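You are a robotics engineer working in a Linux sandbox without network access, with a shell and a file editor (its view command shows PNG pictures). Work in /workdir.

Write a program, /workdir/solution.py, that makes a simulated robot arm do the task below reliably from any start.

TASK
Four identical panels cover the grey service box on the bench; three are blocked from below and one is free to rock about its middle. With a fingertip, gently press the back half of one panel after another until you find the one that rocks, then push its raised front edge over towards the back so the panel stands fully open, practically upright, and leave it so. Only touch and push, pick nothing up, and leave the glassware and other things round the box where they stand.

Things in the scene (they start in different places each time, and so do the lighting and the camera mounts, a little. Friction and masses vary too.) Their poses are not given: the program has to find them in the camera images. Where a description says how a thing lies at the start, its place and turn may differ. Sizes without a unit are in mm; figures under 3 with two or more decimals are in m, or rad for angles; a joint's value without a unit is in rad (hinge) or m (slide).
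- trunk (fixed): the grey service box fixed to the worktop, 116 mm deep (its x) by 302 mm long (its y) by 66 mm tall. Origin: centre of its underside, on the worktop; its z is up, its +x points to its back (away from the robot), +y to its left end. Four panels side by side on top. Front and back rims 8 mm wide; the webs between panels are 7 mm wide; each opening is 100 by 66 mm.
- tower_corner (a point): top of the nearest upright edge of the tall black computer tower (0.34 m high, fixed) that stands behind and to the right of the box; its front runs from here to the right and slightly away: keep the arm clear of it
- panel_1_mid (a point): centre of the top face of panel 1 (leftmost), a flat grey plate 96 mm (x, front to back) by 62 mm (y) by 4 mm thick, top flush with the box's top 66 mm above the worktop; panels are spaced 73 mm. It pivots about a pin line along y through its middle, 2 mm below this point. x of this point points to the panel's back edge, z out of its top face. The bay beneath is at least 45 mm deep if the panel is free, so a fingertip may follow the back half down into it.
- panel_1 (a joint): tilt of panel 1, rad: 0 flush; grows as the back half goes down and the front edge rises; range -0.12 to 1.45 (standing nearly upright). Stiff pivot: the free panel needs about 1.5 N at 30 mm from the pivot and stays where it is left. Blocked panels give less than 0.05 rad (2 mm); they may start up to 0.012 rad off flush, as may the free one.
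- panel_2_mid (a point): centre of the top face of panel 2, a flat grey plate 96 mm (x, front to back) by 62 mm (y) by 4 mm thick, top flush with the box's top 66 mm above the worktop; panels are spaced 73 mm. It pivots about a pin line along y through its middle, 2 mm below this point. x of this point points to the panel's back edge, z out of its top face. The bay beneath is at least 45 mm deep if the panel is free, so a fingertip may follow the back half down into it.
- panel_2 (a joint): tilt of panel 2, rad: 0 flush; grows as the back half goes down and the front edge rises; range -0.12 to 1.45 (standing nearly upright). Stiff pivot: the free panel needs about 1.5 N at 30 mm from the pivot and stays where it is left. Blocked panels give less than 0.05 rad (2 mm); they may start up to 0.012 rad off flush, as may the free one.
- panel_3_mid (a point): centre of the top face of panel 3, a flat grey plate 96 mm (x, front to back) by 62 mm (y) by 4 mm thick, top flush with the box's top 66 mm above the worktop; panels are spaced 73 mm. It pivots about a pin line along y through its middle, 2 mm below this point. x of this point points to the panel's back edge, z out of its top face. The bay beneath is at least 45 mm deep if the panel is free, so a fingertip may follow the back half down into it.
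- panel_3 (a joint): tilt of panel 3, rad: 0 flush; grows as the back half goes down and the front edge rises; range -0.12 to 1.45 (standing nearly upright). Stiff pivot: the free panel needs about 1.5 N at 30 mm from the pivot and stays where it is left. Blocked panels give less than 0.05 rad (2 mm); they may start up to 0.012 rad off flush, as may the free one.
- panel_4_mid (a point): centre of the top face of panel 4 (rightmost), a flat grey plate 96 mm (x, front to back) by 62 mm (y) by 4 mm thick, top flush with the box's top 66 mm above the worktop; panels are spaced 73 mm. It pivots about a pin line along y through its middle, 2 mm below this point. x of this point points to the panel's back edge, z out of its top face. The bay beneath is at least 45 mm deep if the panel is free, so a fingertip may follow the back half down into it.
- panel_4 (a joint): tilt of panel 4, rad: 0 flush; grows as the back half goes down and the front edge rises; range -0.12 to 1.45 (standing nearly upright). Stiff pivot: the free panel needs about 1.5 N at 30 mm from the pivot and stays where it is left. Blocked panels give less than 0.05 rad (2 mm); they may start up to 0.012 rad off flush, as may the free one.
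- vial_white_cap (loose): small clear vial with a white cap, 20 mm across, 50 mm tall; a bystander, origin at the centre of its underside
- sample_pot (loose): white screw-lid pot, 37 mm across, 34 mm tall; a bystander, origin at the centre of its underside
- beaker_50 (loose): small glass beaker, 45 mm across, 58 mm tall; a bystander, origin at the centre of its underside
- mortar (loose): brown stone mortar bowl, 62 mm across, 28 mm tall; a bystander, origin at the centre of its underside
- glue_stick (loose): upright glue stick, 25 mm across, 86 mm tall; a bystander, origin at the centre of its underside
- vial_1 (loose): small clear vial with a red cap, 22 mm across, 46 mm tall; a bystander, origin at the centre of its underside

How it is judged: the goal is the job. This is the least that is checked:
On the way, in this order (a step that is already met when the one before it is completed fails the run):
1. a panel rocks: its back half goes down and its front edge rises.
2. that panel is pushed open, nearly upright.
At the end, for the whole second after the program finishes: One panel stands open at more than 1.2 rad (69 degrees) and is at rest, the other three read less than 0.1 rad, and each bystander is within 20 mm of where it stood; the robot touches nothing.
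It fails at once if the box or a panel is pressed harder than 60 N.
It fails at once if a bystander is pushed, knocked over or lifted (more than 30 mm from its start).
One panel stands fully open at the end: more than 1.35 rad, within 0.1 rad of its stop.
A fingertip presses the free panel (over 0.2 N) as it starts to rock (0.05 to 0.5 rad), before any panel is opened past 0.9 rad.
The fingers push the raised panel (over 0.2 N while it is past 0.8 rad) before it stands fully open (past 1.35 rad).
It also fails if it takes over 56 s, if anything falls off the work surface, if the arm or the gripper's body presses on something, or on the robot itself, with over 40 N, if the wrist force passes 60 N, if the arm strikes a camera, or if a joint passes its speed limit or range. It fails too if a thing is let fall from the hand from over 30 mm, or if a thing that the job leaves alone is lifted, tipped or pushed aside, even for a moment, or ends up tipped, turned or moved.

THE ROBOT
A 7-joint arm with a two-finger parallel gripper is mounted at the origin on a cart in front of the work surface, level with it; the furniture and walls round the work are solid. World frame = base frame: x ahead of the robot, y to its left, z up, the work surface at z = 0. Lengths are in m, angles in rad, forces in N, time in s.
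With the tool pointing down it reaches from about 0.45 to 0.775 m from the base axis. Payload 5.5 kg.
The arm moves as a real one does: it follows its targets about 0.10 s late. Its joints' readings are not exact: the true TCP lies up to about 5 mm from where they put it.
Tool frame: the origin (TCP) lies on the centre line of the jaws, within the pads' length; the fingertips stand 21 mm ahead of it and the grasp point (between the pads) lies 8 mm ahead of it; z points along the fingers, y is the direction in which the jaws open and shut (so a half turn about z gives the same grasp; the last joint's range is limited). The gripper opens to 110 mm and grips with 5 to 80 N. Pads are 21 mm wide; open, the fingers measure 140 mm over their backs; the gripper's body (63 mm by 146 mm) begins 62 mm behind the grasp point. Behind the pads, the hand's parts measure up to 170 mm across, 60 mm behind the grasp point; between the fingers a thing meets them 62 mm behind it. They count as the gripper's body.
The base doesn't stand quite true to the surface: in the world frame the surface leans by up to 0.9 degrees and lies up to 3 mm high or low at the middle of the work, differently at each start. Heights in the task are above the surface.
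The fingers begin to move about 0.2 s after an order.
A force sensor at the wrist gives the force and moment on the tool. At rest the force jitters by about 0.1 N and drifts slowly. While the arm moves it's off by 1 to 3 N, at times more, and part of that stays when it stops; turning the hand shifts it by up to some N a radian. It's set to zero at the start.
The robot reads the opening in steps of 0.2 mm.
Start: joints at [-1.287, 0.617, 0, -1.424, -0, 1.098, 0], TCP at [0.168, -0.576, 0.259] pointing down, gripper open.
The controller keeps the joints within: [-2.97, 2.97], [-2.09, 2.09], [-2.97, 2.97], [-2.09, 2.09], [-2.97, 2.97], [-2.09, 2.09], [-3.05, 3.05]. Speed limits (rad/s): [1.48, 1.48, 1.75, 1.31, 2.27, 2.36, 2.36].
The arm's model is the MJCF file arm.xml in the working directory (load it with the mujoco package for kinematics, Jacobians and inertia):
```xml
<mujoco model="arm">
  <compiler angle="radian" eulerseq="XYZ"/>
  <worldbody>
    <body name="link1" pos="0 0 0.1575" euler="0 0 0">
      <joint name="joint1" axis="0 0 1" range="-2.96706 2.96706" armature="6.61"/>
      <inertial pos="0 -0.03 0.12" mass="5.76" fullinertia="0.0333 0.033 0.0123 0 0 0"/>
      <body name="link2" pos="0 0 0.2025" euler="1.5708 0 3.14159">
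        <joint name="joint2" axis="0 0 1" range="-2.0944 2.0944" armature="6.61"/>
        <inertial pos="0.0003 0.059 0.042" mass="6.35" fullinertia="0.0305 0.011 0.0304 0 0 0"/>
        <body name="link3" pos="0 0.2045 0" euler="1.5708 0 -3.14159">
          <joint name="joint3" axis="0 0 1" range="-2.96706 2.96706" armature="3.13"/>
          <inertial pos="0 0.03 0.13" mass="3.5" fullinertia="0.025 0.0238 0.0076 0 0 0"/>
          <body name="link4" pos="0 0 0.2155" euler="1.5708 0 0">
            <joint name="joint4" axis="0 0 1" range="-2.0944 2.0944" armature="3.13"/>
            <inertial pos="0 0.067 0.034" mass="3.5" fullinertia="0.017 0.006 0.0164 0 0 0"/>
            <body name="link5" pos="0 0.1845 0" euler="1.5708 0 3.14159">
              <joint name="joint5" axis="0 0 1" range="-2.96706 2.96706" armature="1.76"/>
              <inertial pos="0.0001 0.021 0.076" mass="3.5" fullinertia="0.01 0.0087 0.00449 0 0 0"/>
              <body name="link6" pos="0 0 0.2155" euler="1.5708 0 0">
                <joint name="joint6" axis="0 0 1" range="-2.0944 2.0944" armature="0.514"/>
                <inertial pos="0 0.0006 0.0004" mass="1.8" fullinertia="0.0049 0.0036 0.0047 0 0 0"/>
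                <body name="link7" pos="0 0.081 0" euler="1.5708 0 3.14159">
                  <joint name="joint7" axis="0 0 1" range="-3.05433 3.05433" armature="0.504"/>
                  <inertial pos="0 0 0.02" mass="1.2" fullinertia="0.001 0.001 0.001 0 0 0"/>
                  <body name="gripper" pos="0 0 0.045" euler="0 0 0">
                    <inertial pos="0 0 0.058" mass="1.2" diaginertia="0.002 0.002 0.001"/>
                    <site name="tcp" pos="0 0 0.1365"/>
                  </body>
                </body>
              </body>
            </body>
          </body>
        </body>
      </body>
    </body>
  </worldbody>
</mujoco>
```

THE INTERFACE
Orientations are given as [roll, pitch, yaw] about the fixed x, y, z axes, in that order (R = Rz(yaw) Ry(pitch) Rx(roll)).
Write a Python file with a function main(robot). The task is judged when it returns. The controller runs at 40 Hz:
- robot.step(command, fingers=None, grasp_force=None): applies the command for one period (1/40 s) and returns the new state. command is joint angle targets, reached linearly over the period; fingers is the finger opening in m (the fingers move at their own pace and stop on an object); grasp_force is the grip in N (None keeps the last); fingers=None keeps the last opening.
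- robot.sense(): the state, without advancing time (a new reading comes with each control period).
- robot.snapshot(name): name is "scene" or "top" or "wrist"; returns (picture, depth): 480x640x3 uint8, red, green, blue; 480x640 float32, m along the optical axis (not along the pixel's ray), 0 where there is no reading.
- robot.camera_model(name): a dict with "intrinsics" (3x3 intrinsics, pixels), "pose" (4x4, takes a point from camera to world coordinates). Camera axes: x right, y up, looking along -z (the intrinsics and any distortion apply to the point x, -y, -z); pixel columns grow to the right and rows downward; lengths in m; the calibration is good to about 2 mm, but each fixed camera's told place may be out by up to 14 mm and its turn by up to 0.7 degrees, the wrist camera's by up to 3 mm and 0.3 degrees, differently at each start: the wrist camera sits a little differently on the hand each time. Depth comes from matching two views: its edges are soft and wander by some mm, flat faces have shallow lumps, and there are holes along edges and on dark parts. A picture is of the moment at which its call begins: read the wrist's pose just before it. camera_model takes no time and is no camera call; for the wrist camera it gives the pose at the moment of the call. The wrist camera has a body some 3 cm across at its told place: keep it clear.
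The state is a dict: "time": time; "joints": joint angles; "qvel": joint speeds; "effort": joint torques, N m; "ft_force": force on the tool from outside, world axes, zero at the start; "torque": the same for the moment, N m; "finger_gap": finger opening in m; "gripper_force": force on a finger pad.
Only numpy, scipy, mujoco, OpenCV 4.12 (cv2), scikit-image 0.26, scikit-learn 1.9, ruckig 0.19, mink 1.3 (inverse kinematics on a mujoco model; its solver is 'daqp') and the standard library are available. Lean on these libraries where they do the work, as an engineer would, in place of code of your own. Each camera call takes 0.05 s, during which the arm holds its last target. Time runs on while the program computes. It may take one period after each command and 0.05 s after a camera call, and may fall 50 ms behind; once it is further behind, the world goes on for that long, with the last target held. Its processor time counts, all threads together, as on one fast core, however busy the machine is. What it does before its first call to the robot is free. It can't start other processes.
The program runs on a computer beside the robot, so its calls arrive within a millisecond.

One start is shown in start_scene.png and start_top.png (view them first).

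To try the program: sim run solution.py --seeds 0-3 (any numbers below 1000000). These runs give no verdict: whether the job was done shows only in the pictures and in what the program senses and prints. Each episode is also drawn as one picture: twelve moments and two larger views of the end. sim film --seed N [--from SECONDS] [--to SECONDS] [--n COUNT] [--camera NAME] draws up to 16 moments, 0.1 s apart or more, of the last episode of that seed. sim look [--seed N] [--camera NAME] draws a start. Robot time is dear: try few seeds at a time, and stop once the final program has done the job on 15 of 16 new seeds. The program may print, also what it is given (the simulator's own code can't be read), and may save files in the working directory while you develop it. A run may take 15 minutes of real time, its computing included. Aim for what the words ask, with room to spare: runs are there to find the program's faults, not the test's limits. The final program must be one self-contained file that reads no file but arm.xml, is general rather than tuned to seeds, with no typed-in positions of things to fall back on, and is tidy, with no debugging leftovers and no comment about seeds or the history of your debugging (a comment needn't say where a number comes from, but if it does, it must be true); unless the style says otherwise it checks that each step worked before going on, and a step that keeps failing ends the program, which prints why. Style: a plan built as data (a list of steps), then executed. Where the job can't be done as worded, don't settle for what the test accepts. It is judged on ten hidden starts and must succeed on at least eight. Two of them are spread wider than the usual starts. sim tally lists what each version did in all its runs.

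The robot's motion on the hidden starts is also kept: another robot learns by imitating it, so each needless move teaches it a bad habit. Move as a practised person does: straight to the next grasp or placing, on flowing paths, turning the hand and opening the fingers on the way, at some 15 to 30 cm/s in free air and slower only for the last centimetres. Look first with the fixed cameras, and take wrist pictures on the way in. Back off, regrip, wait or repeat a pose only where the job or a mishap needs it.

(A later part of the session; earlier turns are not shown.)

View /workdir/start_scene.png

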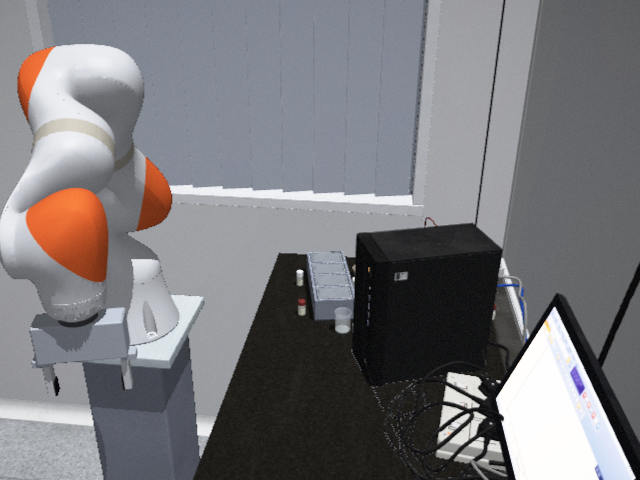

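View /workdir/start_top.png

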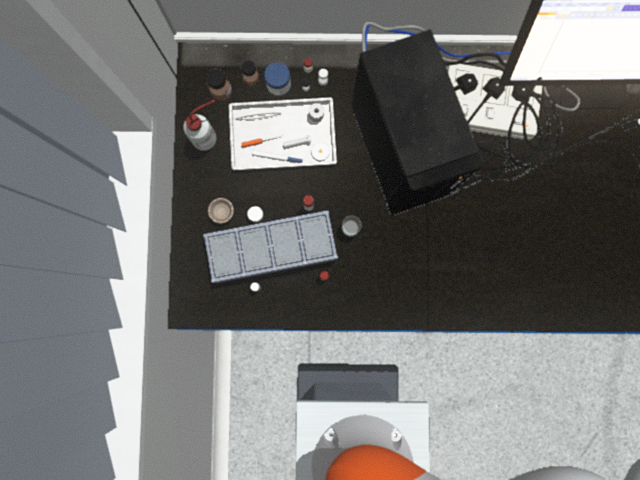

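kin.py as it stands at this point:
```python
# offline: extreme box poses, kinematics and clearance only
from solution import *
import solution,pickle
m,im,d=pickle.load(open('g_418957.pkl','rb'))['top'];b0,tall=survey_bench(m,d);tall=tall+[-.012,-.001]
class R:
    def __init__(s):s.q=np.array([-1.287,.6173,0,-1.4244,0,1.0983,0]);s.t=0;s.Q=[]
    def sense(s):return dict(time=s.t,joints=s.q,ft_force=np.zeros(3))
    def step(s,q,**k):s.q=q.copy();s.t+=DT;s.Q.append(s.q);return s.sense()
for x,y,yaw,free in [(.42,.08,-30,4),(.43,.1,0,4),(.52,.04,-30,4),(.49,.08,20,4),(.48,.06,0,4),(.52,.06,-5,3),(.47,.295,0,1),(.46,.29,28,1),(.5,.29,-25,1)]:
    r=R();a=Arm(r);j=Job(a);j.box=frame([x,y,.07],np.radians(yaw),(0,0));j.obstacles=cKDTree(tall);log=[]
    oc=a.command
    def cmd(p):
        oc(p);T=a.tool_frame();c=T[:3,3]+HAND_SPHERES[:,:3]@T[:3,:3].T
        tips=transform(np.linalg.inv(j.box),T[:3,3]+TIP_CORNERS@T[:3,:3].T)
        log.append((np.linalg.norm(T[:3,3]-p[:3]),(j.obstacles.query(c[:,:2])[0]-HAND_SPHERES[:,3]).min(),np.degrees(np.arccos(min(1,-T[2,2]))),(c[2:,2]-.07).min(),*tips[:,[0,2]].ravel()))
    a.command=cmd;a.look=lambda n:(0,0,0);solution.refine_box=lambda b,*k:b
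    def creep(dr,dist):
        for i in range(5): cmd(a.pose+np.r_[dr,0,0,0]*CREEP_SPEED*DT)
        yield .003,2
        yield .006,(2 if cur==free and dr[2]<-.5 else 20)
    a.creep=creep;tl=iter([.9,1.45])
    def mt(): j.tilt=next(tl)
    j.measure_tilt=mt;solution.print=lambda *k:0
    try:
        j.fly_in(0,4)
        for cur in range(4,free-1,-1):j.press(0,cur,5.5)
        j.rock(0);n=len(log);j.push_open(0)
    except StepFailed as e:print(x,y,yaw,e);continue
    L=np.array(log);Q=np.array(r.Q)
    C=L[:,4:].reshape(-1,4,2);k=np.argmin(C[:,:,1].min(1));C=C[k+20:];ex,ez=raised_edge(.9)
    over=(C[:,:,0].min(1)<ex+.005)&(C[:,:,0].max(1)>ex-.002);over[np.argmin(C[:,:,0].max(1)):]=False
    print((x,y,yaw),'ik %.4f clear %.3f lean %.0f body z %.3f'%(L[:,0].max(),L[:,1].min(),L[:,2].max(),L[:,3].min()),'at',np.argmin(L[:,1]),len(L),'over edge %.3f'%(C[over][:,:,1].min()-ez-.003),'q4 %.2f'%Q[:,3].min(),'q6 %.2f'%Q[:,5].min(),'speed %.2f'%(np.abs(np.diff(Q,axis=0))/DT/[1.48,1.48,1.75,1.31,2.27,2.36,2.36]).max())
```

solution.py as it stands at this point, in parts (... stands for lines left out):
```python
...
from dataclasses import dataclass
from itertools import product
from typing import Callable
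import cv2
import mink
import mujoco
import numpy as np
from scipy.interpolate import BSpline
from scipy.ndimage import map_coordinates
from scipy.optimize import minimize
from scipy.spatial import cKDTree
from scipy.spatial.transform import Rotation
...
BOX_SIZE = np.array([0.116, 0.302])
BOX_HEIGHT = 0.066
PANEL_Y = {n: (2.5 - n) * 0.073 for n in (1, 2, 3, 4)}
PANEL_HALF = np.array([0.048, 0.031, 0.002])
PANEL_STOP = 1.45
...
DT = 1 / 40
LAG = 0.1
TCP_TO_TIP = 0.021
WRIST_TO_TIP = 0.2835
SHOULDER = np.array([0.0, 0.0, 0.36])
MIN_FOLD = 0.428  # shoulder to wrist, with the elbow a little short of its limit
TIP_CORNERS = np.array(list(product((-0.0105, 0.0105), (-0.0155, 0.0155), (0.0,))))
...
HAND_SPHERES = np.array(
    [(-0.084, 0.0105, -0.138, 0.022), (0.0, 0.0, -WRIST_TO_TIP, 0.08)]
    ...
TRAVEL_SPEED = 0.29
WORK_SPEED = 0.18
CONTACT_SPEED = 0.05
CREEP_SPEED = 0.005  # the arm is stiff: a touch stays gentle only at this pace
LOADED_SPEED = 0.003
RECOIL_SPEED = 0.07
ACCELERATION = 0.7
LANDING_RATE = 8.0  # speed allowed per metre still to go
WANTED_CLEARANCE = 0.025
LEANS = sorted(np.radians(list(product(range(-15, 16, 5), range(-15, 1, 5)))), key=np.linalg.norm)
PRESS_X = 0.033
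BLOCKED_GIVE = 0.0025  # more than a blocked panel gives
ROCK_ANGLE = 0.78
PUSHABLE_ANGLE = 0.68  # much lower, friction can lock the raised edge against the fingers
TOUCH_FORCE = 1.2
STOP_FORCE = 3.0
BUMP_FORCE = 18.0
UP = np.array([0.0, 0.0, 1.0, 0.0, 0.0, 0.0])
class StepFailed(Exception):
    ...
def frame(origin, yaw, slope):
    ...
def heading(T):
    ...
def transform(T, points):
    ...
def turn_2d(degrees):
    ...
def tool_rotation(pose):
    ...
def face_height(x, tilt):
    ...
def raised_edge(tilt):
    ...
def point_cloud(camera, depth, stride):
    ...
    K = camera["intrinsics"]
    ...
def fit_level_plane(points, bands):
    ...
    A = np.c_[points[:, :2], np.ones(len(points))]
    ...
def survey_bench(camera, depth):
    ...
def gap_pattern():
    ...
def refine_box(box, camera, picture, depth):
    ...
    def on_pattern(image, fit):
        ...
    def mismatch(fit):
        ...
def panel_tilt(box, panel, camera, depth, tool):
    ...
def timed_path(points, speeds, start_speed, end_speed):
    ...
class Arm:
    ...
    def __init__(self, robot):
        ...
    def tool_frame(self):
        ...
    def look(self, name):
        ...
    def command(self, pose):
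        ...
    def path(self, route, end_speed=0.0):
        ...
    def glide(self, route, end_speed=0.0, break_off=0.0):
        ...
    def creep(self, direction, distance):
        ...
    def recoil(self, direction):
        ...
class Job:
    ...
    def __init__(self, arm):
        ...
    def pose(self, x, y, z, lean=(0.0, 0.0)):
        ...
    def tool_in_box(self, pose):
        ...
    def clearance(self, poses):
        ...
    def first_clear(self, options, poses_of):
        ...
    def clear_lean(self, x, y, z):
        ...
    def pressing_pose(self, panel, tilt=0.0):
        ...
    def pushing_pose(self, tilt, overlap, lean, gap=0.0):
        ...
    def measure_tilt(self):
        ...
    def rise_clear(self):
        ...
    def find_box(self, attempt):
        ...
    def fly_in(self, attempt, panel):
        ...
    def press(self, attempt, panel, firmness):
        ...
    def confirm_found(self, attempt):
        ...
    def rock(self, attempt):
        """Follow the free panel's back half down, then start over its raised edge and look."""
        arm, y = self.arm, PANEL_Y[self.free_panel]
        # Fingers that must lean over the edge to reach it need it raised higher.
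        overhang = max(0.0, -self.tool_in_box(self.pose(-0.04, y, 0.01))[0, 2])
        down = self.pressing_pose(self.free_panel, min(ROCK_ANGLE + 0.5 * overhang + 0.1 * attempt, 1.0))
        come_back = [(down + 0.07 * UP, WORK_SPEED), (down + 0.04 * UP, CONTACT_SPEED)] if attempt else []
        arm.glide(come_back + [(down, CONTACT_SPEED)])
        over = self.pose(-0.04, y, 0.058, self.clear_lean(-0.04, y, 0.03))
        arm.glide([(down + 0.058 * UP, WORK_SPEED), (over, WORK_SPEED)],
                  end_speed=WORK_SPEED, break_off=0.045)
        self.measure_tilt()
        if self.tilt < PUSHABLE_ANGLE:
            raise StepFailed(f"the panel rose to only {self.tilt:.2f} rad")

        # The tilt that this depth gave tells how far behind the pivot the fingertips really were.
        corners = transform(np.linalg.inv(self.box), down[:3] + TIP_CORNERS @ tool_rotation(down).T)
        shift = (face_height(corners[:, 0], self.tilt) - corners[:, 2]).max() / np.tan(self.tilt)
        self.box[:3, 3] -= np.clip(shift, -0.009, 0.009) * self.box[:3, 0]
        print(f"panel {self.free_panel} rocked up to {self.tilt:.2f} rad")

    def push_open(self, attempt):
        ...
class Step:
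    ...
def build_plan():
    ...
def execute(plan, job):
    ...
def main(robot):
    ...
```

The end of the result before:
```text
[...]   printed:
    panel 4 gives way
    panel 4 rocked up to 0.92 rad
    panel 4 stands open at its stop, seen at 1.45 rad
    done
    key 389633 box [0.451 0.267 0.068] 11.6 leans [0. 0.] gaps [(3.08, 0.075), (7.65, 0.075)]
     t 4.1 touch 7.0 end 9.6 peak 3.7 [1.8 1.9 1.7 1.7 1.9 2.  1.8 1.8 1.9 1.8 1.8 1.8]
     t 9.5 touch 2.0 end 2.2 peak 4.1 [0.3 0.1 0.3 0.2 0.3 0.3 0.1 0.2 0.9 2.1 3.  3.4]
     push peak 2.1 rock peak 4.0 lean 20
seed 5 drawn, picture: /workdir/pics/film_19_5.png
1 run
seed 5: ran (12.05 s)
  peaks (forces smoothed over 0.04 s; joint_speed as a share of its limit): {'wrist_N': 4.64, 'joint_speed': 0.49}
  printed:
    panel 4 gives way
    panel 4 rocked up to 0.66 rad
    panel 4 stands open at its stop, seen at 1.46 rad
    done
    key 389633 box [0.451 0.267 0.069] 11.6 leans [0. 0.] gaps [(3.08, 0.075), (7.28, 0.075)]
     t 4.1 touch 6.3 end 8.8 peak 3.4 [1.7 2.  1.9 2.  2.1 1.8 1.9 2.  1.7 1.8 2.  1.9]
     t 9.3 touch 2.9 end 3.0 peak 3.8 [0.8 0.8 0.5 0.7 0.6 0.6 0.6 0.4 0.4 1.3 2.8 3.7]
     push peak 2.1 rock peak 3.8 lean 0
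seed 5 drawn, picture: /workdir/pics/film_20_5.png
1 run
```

```bash
cd /workdir; python - <<'E'
s=open('solution.py').read()
def rep(a,b):
    global s
    assert s.count(a)==1,a
    s=s.replace(a,b)
rep('''        over = self.pose(-0.04, y, 0.058, self.clear_lean(-0.04, y, 0.03))
        arm.glide([(down + 0.058 * UP, WORK_SPEED), (over, WORK_SPEED)],
                  end_speed=WORK_SPEED, break_off=0.045)
''','''        over = self.pose(-0.04, y, 0.062, self.clear_lean(-0.04, y, 0.03))
        out = self.pose(PRESS_X - 0.005, y, 0.048, down[4:])
        arm.glide([(out, WORK_SPEED), (over, WORK_SPEED)], end_speed=WORK_SPEED, break_off=0.045)
''')
open('solution.py','w').write(s)
E
sed -i 's/iter(\[.9,1.45\])/iter([1.1,1.45])/; s/raised_edge(.9)/raised_edge(1.1)/' kin.py; python kin.py | cut -c1-120; sim run solution.py --seeds 100-107 | grep -v drawn
```

```text
(0.42, 0.08, -30) ik 0.0000 clear 0.089 lean 25 body z 0.050 at 126 279 over edge 0.004 q4 -2.04 q6 0.58 speed 0.53
(0.43, 0.1, 0) ik 0.0000 clear 0.056 lean 7 body z 0.055 at 99 286 over edge 0.004 q4 -2.04 q6 0.51 speed 0.48
(0.52, 0.04, -30) ik 0.0000 clear 0.025 lean 7 body z 0.050 at 159 276 over edge 0.004 q4 -2.02 q6 0.41 speed 0.47
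(0.49, 0.08, 20) ik 0.0000 clear 0.017 lean 21 body z 0.033 at 173 289 over edge 0.001 q4 -2.04 q6 0.23 speed 0.75
(0.48, 0.06, 0) ik 0.0000 clear 0.026 lean 10 body z 0.047 at 165 282 over edge 0.004 q4 -2.00 q6 0.58 speed 0.48
(0.52, 0.06, -5) ik 0.0000 clear 0.025 lean 16 body z 0.052 at 161 330 over edge 0.004 q4 -2.03 q6 0.63 speed 0.52
(0.47, 0.295, 0) ik 0.0000 clear 0.016 lean 18 body z 0.033 at 352 443 over edge 0.000 q4 -2.04 q6 0.39 speed 0.51
(0.46, 0.29, 28) ik 0.0000 clear 0.018 lean 21 body z 0.030 at 333 449 over edge 0.001 q4 -2.04 q6 0.33 speed 0.68
(0.5, 0.29, -25) ik 0.0000 clear 0.014 lean 15 body z 0.044 at 366 440 over edge 0.002 q4 -2.04 q6 0.57 speed 0.53
seed 100: ran (13.47 s)
  peaks (forces smoothed over 0.04 s; joint_speed as a share of its limit): {'wrist_N': 7.2, 'joint_speed': 0.46}
  printed:
    panel 4 is blocked
    panel 3 gives way
    panel 3 rocked up to 0.84 rad
    panel 3 stands open at its stop, seen at 1.45 rad
    done
seed 101: ran (13.75 s)
  peaks (forces smoothed over 0.04 s; joint_speed as a share of its limit): {'wrist_N': 6.46, 'joint_speed': 0.44}
  printed:
    panel 4 is blocked
    panel 3 gives way
    panel 3 rocked up to 0.89 rad
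    panel 3 stands open at its stop, seen at 1.45 rad
    done
seed 102: ran (11.45 s)
  peaks (forces smoothed over 0.04 s; joint_speed as a share of its limit): {'wrist_N': 4.92, 'joint_speed': 0.5}
  printed:
    panel 4 gives way
    panel 4 rocked up to 0.78 rad
    panel 4 stands open at its stop, seen at 1.44 rad
    done
seed 103: ran (11.67 s)
  peaks (forces smoothed over 0.04 s; joint_speed as a share of its limit): {'wrist_N': 4.21, 'joint_speed': 0.46}
  printed:
    panel 4 gives way
    panel 4 rocked up to 0.83 rad
    panel 4 stands open at its stop, seen at 1.46 rad
    done
seed 104: ran (17.4 s)
  peaks (forces smoothed over 0.04 s; joint_speed as a share of its limit): {'wrist_N': 6.93, 'joint_speed': 0.44}
  printed:
    panel 4 is blocked
    panel 3 is blocked
    panel 2 is blocked
    panel 1 gives way
    panel 1 rocked up to 0.90 rad
    panel 1 stands open at its stop, seen at 1.45 rad
    done
seed 105: ran (16.82 s)
  peaks (forces smoothed over 0.04 s; joint_speed as a share of its limit): {'wrist_N': 7.1, 'joint_speed': 0.44}
  printed:
    panel 4 is blocked
    panel 3 is blocked
    panel 2 is blocked
    panel 1 gives way
    panel 1 rocked up to 0.88 rad
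    panel 1 stands open at its stop, seen at 1.45 rad
    done
seed 106: ran (11.92 s)
  peaks (forces smoothed over 0.04 s; joint_speed as a share of its limit): {'wrist_N': 4.84, 'joint_speed': 0.44}
  printed:
    panel 4 gives way
    panel 4 rocked up to 0.81 rad
    panel 4 stands open at its stop, seen at 1.45 rad
    done
seed 107: ran (13.25 s)
  peaks (forces smoothed over 0.04 s; joint_speed as a share of its limit): {'wrist_N': 5.89, 'joint_speed': 0.43}
  printed:
    panel 4 is blocked
    panel 3 gives way
    panel 3 rocked up to 0.83 rad
    panel 3 stands open at its stop, seen at 1.45 rad
    done
8 run
```

```bash
cd /workdir; sim run solution.py --seeds 108-115 | grep -v drawn; ls -t pics | head -18; sim film --seed 104 --from 10 --to 16.4 --n 16 --camera wrist
python - <<'E'
import cv2,glob,numpy as np
ims=[cv2.resize(cv2.imread(glob.glob('pics/film_*_%d.png'%s)[-1])[675:],None,fx=.5,fy=.5,interpolation=cv2.INTER_AREA) for s in range(100,116)]
ims+=[ims[0]*0]*2
cv2.imwrite('a.png',np.vstack([np.hstack(ims[i:i+3]) for i in range(0,18,3)]))
E
```

View /workdir/a.png

```bash
cd /workdir; sed -n '/^class Arm/,$p' solution.py; sim tally
```

```text
seed 108: ran (14.35 s)
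  peaks (forces smoothed over 0.04 s; joint_speed as a share of its limit): {'wrist_N': 7.58, 'joint_speed': 0.46}
  printed:
    panel 4 is blocked
    panel 3 is blocked
    panel 2 gives way
    panel 2 rocked up to 0.91 rad
    panel 2 stands open at its stop, seen at 1.45 rad
    done
seed 109: ran (13.92 s)
  peaks (forces smoothed over 0.04 s; joint_speed as a share of its limit): {'wrist_N': 6.65, 'joint_speed': 0.45}
  printed:
    panel 4 is blocked
    panel 3 gives way
    panel 3 rocked up to 0.80 rad
    panel 3 stands open at its stop, seen at 1.46 rad
    done
seed 110: ran (13.95 s)
  peaks (forces smoothed over 0.04 s; joint_speed as a share of its limit): {'wrist_N': 6.82, 'joint_speed': 0.49}
  printed:
    panel 4 is blocked
    panel 3 gives way
    panel 3 rocked up to 0.86 rad
    panel 3 stands open at its stop, seen at 1.45 rad
    done
seed 111: ran (15.3 s)
  peaks (forces smoothed over 0.04 s; joint_speed as a share of its limit): {'wrist_N': 6.05, 'joint_speed': 0.47}
  printed:
    panel 4 is blocked
    panel 3 is blocked
    panel 2 gives way
    panel 2 rocked up to 0.92 rad
    panel 2 stands open at its stop, seen at 1.45 rad
    done
seed 112: ran (15.15 s)
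  peaks (forces smoothed over 0.04 s; joint_speed as a share of its limit): {'wrist_N': 6.15, 'joint_speed': 0.49}
  printed:
    panel 4 is blocked
    panel 3 is blocked
    panel 2 gives way
    panel 2 rocked up to 0.85 rad
    panel 2 stands open at its stop, seen at 1.45 rad
    done
seed 113: ran (12.1 s)
  peaks (forces smoothed over 0.04 s; joint_speed as a share of its limit): {'wrist_N': 4.9, 'joint_speed': 0.48}
  printed:
    panel 4 gives way
    panel 4 rocked up to 0.74 rad
    panel 4 stands open at its stop, seen at 1.45 rad
    done
seed 114: ran (11.3 s)
  peaks (forces smoothed over 0.04 s; joint_speed as a share of its limit): {'wrist_N': 4.67, 'joint_speed': 0.47}
  printed:
    panel 4 gives way
    panel 4 rocked up to 0.85 rad
    panel 4 stands open at its stop, seen at 1.45 rad
    done
seed 115: ran (16.75 s)
  peaks (forces smoothed over 0.04 s; joint_speed as a share of its limit): {'wrist_N': 6.54, 'joint_speed': 0.45}
  printed:
    panel 4 is blocked
    panel 3 is blocked
    panel 2 is blocked
    panel 1 gives way
    panel 1 rocked up to 0.81 rad
    panel 1 stands open at its stop, seen at 1.45 rad
    done
8 run
film_36_115.png
film_36_114.png
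film_36_113.png
film_36_112.png
film_36_111.png
film_36_110.png
film_36_109.png
film_36_108.png
film_28_107.png
film_28_106.png
film_28_105.png
film_28_104.png
film_28_103.png
film_28_102.png
film_28_101.png
film_28_100.png
film_20_5.png
film_19_5.png
picture: /workdir/pics/part_1_104.png
```

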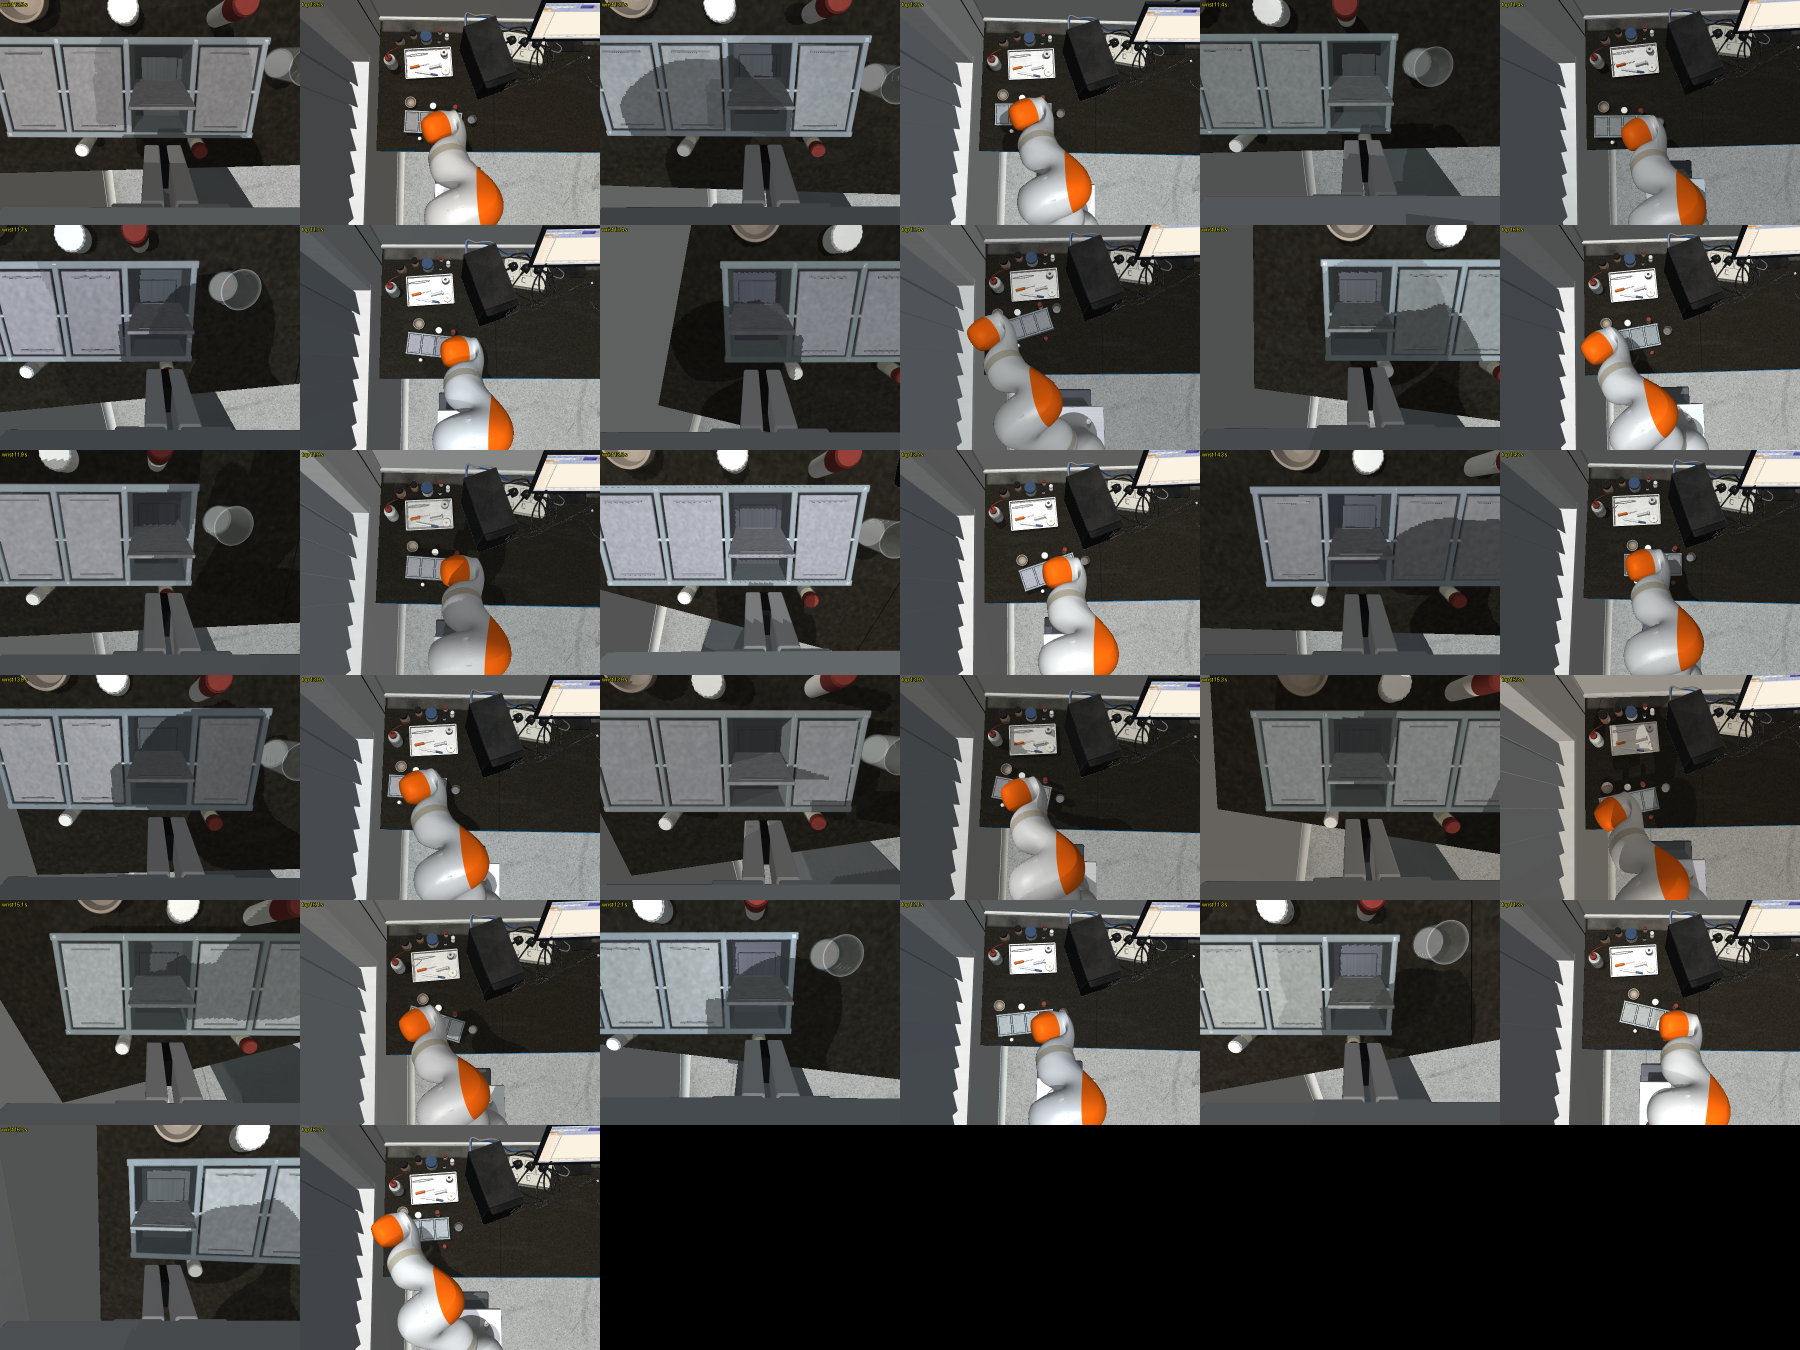

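```text
class Arm:
    """Moves the shut fingertips along poses, minding the force at the wrist."""

    def __init__(self, robot):
        model = mujoco.MjModel.from_xml_path("arm.xml")
        self.commanded, self.measured = mink.Configuration(model), mink.Configuration(model)
        self.tool_task = mink.FrameTask("tcp", "site", position_cost=1.0, orientation_cost=0.3)
        self.elbow_task = mink.PostureTask(model, cost=[0, 0, 0.05, 0, 0, 0, 0])
        self.elbow_task.set_target(np.zeros(model.nq))
        self.limits = [mink.ConfigurationLimit(model, min_distance_from_limits=0.02)]
        self.robot = robot
        self.state = robot.sense()
        self.commanded.update(self.state["joints"])
        tool = self.tool_frame()
        self.pose = np.r_[tool[:3, 3], heading(-tool), 0.0, 0.0]
        self.velocity = np.zeros(6)

    def tool_frame(self):
        """Tool axes at the fingertips, from the joint readings."""
        self.measured.update(self.robot.sense()["joints"])
        T = self.measured.get_transform_frame_to_world("tcp", "site").as_matrix()
        T[:3, 3] += TCP_TO_TIP * T[:3, 2]
        return T

    def look(self, name):
        camera = self.robot.camera_model(name)
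        return (camera, *self.robot.snapshot(name))

    def command(self, pose):
        R = tool_rotation(pose)
        self.tool_task.set_target(mink.SE3.from_rotation_and_translation(
            mink.SO3.from_matrix(R), pose[:3] - TCP_TO_TIP * R[:, 2]))
        for _ in range(2):
            rate = mink.solve_ik(self.commanded, [self.tool_task, self.elbow_task], DT, "daqp",
                                 damping=1e-8, limits=self.limits)
            self.commanded.integrate_inplace(rate, DT)
        self.velocity, self.pose = (pose - self.pose) / DT, pose
        self.state = self.robot.step(self.commanded.q, fingers=0.0, grasp_force=20.0)

    def path(self, route, end_speed=0.0):
        """Poses that flow on from the present motion along a route of (control pose, speed cap)."""
        speed = np.linalg.norm(self.velocity[:3])
        lead = [self.pose]
        if speed > 0.02:
            lead.append(self.pose + self.velocity * 0.2)
        points, speeds = zip(*([(pose, route[0][1]) for pose in lead] + route))
        return timed_path(np.array(points), speeds, speed, end_speed)

    def glide(self, route, end_speed=0.0, break_off=0.0):
        """Follow a route; with break_off, return still moving once that close to its end."""
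        path = self.path(route, end_speed)
        for i, pose in enumerate(path):
            self.command(pose)
            force = np.linalg.norm(self.state["ft_force"])
            if force > BUMP_FORCE:
                for earlier in path[max(0, i - 14):max(1, i - 4)][::-1]:
                    self.command(earlier)
                self.velocity = np.zeros(6)
                raise StepFailed(f"the hand met {force:.0f} N where the way should be easy")
            if np.linalg.norm(pose[:3] - path[-1, :3]) < break_off:
                return
        if end_speed == 0:
            self.velocity = np.zeros(6)

    def creep(self, direction, distance):
        """Creep along a direction, yielding the way made and the rise of the force against it."""
        start, forces = self.pose, []
        way, speed = 0.0, CREEP_SPEED
        while way < distance:
            way += speed * DT
            self.command(start + way * np.r_[direction, 0, 0, 0])
            forces.append(-self.state["ft_force"] @ direction)
            rise = forces[-1] - (np.median(forces[:5]) if len(forces) > 5 else min(forces))
            speed = LOADED_SPEED if rise > TOUCH_FORCE else CREEP_SPEED
            yield way - CREEP_SPEED * LAG, rise

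    def recoil(self, direction):
        """Take the load off at once."""
        for _ in range(4):
            self.command(self.pose + np.r_[direction, 0, 0, 0] * RECOIL_SPEED * DT)


# ---------------------------------------------------------------- the job

class Job:
    """What is known of the scene, and the actions that the plan's steps call."""

    def __init__(self, arm):
        self.arm = arm
        self.box = None
        self.obstacles = None
        self.height_doubt = 0.007  # how far the box's top may lie from where it is thought to
        self.free_panel = None
        self.tilt = 0.0

    def pose(self, x, y, z, lean=(0.0, 0.0)):
        """Hand pose with the fingertips at a point of the box frame."""
        return np.r_[transform(self.box, [x, y, z]), heading(self.box), lean]

    def tool_in_box(self, pose):
        return self.box[:3, :3].T @ tool_rotation(pose)

    def clearance(self, poses):
        """Least distance, seen from above, between the hand in these poses and any tall thing."""
        centres = np.array([pose[:3] + HAND_SPHERES[:, :3] @ tool_rotation(pose).T for pose in poses])
        return (self.obstacles.query(centres[..., :2])[0] - HAND_SPHERES[:, 3]).min()

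    def first_clear(self, options, poses_of):
        """The first option whose poses leave the wanted clearance, or else the roomiest."""
        best, best_room = None, -np.inf
        for option in options:
            room = self.clearance(poses_of(option))
            if room > best_room + 0.002:
                best, best_room = option, room
            if best_room >= WANTED_CLEARANCE:
                break
        if best_room < 0:
            raise StepFailed("there is no room for the hand beside the box")
        return best

    def clear_lean(self, x, y, z):
        """The least (roll, pitch) that keeps the hand clear with its fingertips at this point."""
        return self.first_clear(LEANS, lambda lean: [self.pose(x, y, z, lean)])

    def pressing_pose(self, panel, tilt=0.0):
        """Pose in which the fingertips rest on the back half of a panel at this tilt."""
        y = PANEL_Y[panel]
        lean = self.clear_lean(PRESS_X, y, 0.0)
        R = self.tool_in_box(self.pose(PRESS_X, y, 0.0, lean))
        slant = -face_height(PRESS_X, tilt) * R[:2, 2]  # keeps leaning fingers off the opening's rim
        x, y = PRESS_X + min(slant[0], 0.0), y + slant[1] / 2
        corners = TIP_CORNERS @ R.T
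        return self.pose(x, y, (face_height(x + corners[:, 0], tilt) - corners[:, 2]).max(), lean)

    def pushing_pose(self, tilt, overlap, lean, gap=0.0):
        """Pose in which the fingers' side, overlap above their tips, meets the raised edge."""
        edge_x, edge_z = raised_edge(tilt)
        y = PANEL_Y[self.free_panel]
        R = self.tool_in_box(self.pose(edge_x - 0.01, y, edge_z - overlap, lean))
        leading = TIP_CORNERS[TIP_CORNERS[:, 0] < 0] @ R.T
        z = edge_z - overlap - leading[:, 2].mean()
        z = max(z, 0.004 - (TIP_CORNERS @ R[2]).min())
        contact = leading + np.outer((edge_z - z - leading[:, 2]) / R[2, 2], R[:, 2])
        return self.pose(edge_x - gap - contact[:, 0].max(), y, z, lean)

    def measure_tilt(self):
        tool = self.arm.tool_frame()
        camera, _, depth = self.arm.look("wrist")
        self.tilt = panel_tilt(self.box, self.free_panel, camera, depth, tool)

    def rise_clear(self):
        """Lift the fingertips above anything on the box, if they are not there already."""
        if self.box is not None:
            rise = self.box[2, 3] + 0.065 - self.arm.pose[2]
            if rise > 0.001:
                self.arm.glide([(self.arm.pose + rise * UP, WORK_SPEED)])

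    def find_box(self, attempt):
        camera, _, depth = self.arm.look("top")
        self.box, tall = survey_bench(camera, depth)
        self.obstacles = cKDTree(tall)

    def fly_in(self, attempt, panel):
        """Head for the first panel and fix the box's pose from a wrist picture on the way."""
        if attempt == 0:
            goal, descent, break_off = self.pressing_pose(panel), 0.16, 0.125
        else:  # stop over the box for a fuller view
            goal, descent, break_off = self.pose(0.0, 0.04 * (attempt - 2), 0.14), 0.02, 0.0
        routes = []
        for berth in (0.0, 0.03, 0.06, 0.09):  # bows the way towards the robot, round the tower
            above = goal + [-berth, 0.0, descent, 0.0, 0.0, 0.0]
            before = above + (self.arm.pose - above) * [0.3, 0.3, 0.3, 0.1, 0.0, 0.0]
            routes.append([(before, TRAVEL_SPEED), (above, TRAVEL_SPEED), (goal, CONTACT_SPEED)])
        self.arm.glide(self.first_clear(routes, lambda route: self.arm.path(route)[::3]),
                       break_off=break_off)
        box = refine_box(self.box, *self.arm.look("wrist"))
        self.obstacles = cKDTree(self.obstacles.data + (box - self.box)[:2, 3])
        self.box = box

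    def press(self, attempt, panel, firmness):
        """Press a panel's back half until it either pushes back firmly or gives way."""
        arm, normal = self.arm, self.box[:3, 2]
        hover = self.pressing_pose(panel) + self.height_doubt * UP
        drop = np.clip((arm.pose[2] - hover[2]) * 0.6, 0.02, 0.06)
        arm.glide([(hover + drop * UP, WORK_SPEED), (hover, WORK_SPEED)], end_speed=CREEP_SPEED)

        touched_at, blocked = None, False
        for way, force in arm.creep(-normal, self.height_doubt + 0.012):
            if force > TOUCH_FORCE and touched_at is None:
                touched_at = way
            elif force < TOUCH_FORCE / 2:
                touched_at = None
            blocked = force > firmness
            if blocked or (touched_at is not None and way - touched_at > BLOCKED_GIVE):
                break
        if blocked:
            arm.recoil(normal)
        else:
            self.free_panel = panel
        if touched_at is not None:
            self.box[:3, 3] += (self.height_doubt - touched_at) * normal
            self.height_doubt = 0.002
        print(f"panel {panel}", "is blocked" if blocked else "gives way")

    def confirm_found(self, attempt):
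        if self.free_panel is None:
            raise StepFailed("none of the four panels gave way")

    def rock(self, attempt):
        """Follow the free panel's back half down, then start over its raised edge and look."""
        arm, y = self.arm, PANEL_Y[self.free_panel]
        # Fingers that must lean over the edge to reach it need it raised higher.
        overhang = max(0.0, -self.tool_in_box(self.pose(-0.04, y, 0.01))[0, 2])
        down = self.pressing_pose(self.free_panel, min(ROCK_ANGLE + 0.5 * overhang + 0.1 * attempt, 1.0))
        come_back = [(down + 0.07 * UP, WORK_SPEED), (down + 0.04 * UP, CONTACT_SPEED)] if attempt else []
        arm.glide(come_back + [(down, CONTACT_SPEED)])
        over = self.pose(-0.04, y, 0.062, self.clear_lean(-0.04, y, 0.03))
        out = self.pose(PRESS_X - 0.005, y, 0.048, down[4:])
        arm.glide([(out, WORK_SPEED), (over, WORK_SPEED)], end_speed=WORK_SPEED, break_off=0.045)
        self.measure_tilt()
        if self.tilt < PUSHABLE_ANGLE:
            raise StepFailed(f"the panel rose to only {self.tilt:.2f} rad")

        # The tilt that this depth gave tells how far behind the pivot the fingertips really were.
        corners = transform(np.linalg.inv(self.box), down[:3] + TIP_CORNERS @ tool_rotation(down).T)
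        shift = (face_height(corners[:, 0], self.tilt) - corners[:, 2]).max() / np.tan(self.tilt)
        self.box[:3, 3] -= np.clip(shift, -0.009, 0.009) * self.box[:3, 0]
        print(f"panel {self.free_panel} rocked up to {self.tilt:.2f} rad")

    def push_open(self, attempt):
        """Come down before the raised edge, carry it over to its stop, withdraw and look."""
        arm, backwards = self.arm, self.box[:3, 0]
        lean = self.clear_lean(-0.02, PANEL_Y[self.free_panel], 0.03)
        doubt = 0.003 * (1 + attempt)
        last = PANEL_STOP - doubt / PANEL_HALF[0]
        first = min(self.tilt, last) - 0.13
        # The fingers rise faster than the edge, so that friction helps it round.
        overlaps = 0.010 + 0.009 * np.linspace(1, 0, 8) ** 1.7
        arc = [self.pushing_pose(tilt, overlap, lean)
               for tilt, overlap in zip(np.linspace(first, last, 8), overlaps)]
        before = self.pushing_pose(first, overlaps[0], lean, gap=0.007)
        above = before + (self.box[2, 3] + raised_edge(self.tilt)[1] + 0.03 - before[2]) * UP
        arm.glide([(above, WORK_SPEED), ((above + before) / 2, WORK_SPEED), (before, CONTACT_SPEED)]
                  + [(pose, CONTACT_SPEED) for pose in arc], end_speed=CREEP_SPEED)

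        at_stop = any(force > STOP_FORCE for _, force in arm.creep(backwards, doubt + 0.008))
        arm.recoil(-backwards)
        arm.glide([(arm.pose - 0.015 * np.r_[backwards, 0, 0, 0] + 0.035 * UP, WORK_SPEED)])
        self.measure_tilt()
        if not at_stop or self.tilt < 1.37:
            raise StepFailed(f"the panel stands at {self.tilt:.2f} rad, short of its stop")
        print(f"panel {self.free_panel} stands open at its stop, seen at {self.tilt:.2f} rad")


@dataclass(frozen=True)
class Step:
    name: str
    action: Callable
    args: tuple = ()
    tries: int = 3
    needed: Callable = lambda job: True


def build_plan():
    order = (4, 3, 2, 1)  # the arm arrives from the right
    presses = [Step(f"press panel {panel} with up to {firmness:g} N", Job.press, (panel, firmness),
                    needed=lambda job: job.free_panel is None)
               for firmness, panels in ((5.5, order), (10.0, order[::-1])) for panel in panels]
    return [
        Step("find the box", Job.find_box),
        Step("fly in and look", Job.fly_in, (order[0],)),
        *presses,
        Step("confirm that a panel gave way", Job.confirm_found, tries=1),
        Step("rock the free panel up", Job.rock),
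        Step("push the panel open", Job.push_open),
    ]


def execute(plan, job):
    for step in plan:
        if not step.needed(job):
            continue
        for attempt in range(step.tries):
            try:
                if attempt > 0:
                    job.rise_clear()
                step.action(job, attempt, *step.args)
                break
            except StepFailed as failure:
                print(f"{step.name}: {failure}")
        else:
            print(f"giving up: '{step.name}' failed {step.tries} time(s)")
            return
    print("done")


def main(robot):
    execute(build_plan(), Job(Arm(robot)))
version 1, grab.py: 4 runs, on seeds 0-3; peak wrist force 0 N, highest fall 0 mm, largest shift of a thing to be left alone 0 mm
version 2, exp.py: 2 runs, on seeds 0-1; peak wrist force 61 N, highest fall 0 mm, largest shift of a thing to be left alone 0 mm
version 3, dbg.py: 3 runs, on seeds 0-2; peak wrist force 8 N, highest fall 0 mm, largest shift of a thing to be left alone 0 mm
version 4, dbg.py: 6 runs, on seeds 3-8; peak wrist force 9 N, highest fall 0 mm, largest shift of a thing to be left alone 0 mm
version 5, st1.py: 1 runs, on seeds 5; peak wrist force 24 N, highest fall 0 mm, largest shift of a thing to be left alone 0 mm
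version 6, st2.py: 1 runs, on seeds 7; peak wrist force 6 N, highest fall 0 mm, largest shift of a thing to be left alone 0 mm
version 7, st3.py: 1 runs, on seeds 5; peak wrist force 15 N, highest fall 0 mm, largest shift of a thing to be left alone 0 mm
version 8, st1.py: 1 runs, on seeds 5; peak wrist force 5 N, highest fall 0 mm, largest shift of a thing to be left alone 0 mm
version 9, st2.py: 1 runs, on seeds 5; peak wrist force 5 N, highest fall 0 mm, largest shift of a thing to be left alone 0 mm
version 10, solution.py as it stands: 16 runs, on seeds 100-115; peak wrist force 8 N, highest fall 0 mm, largest shift of a thing to be left alone 0 mm
```

```bash
cd /workdir; rm -rf a.png b.png an.py core.py dbg*.py exp*.py grab.py kin.py off.py pl.py q.py st?.py v*.py *.pkl runs __pycache__; ls
```

```text
arm.xml
pics
solution.py
start_scene.png
start_top.png
```

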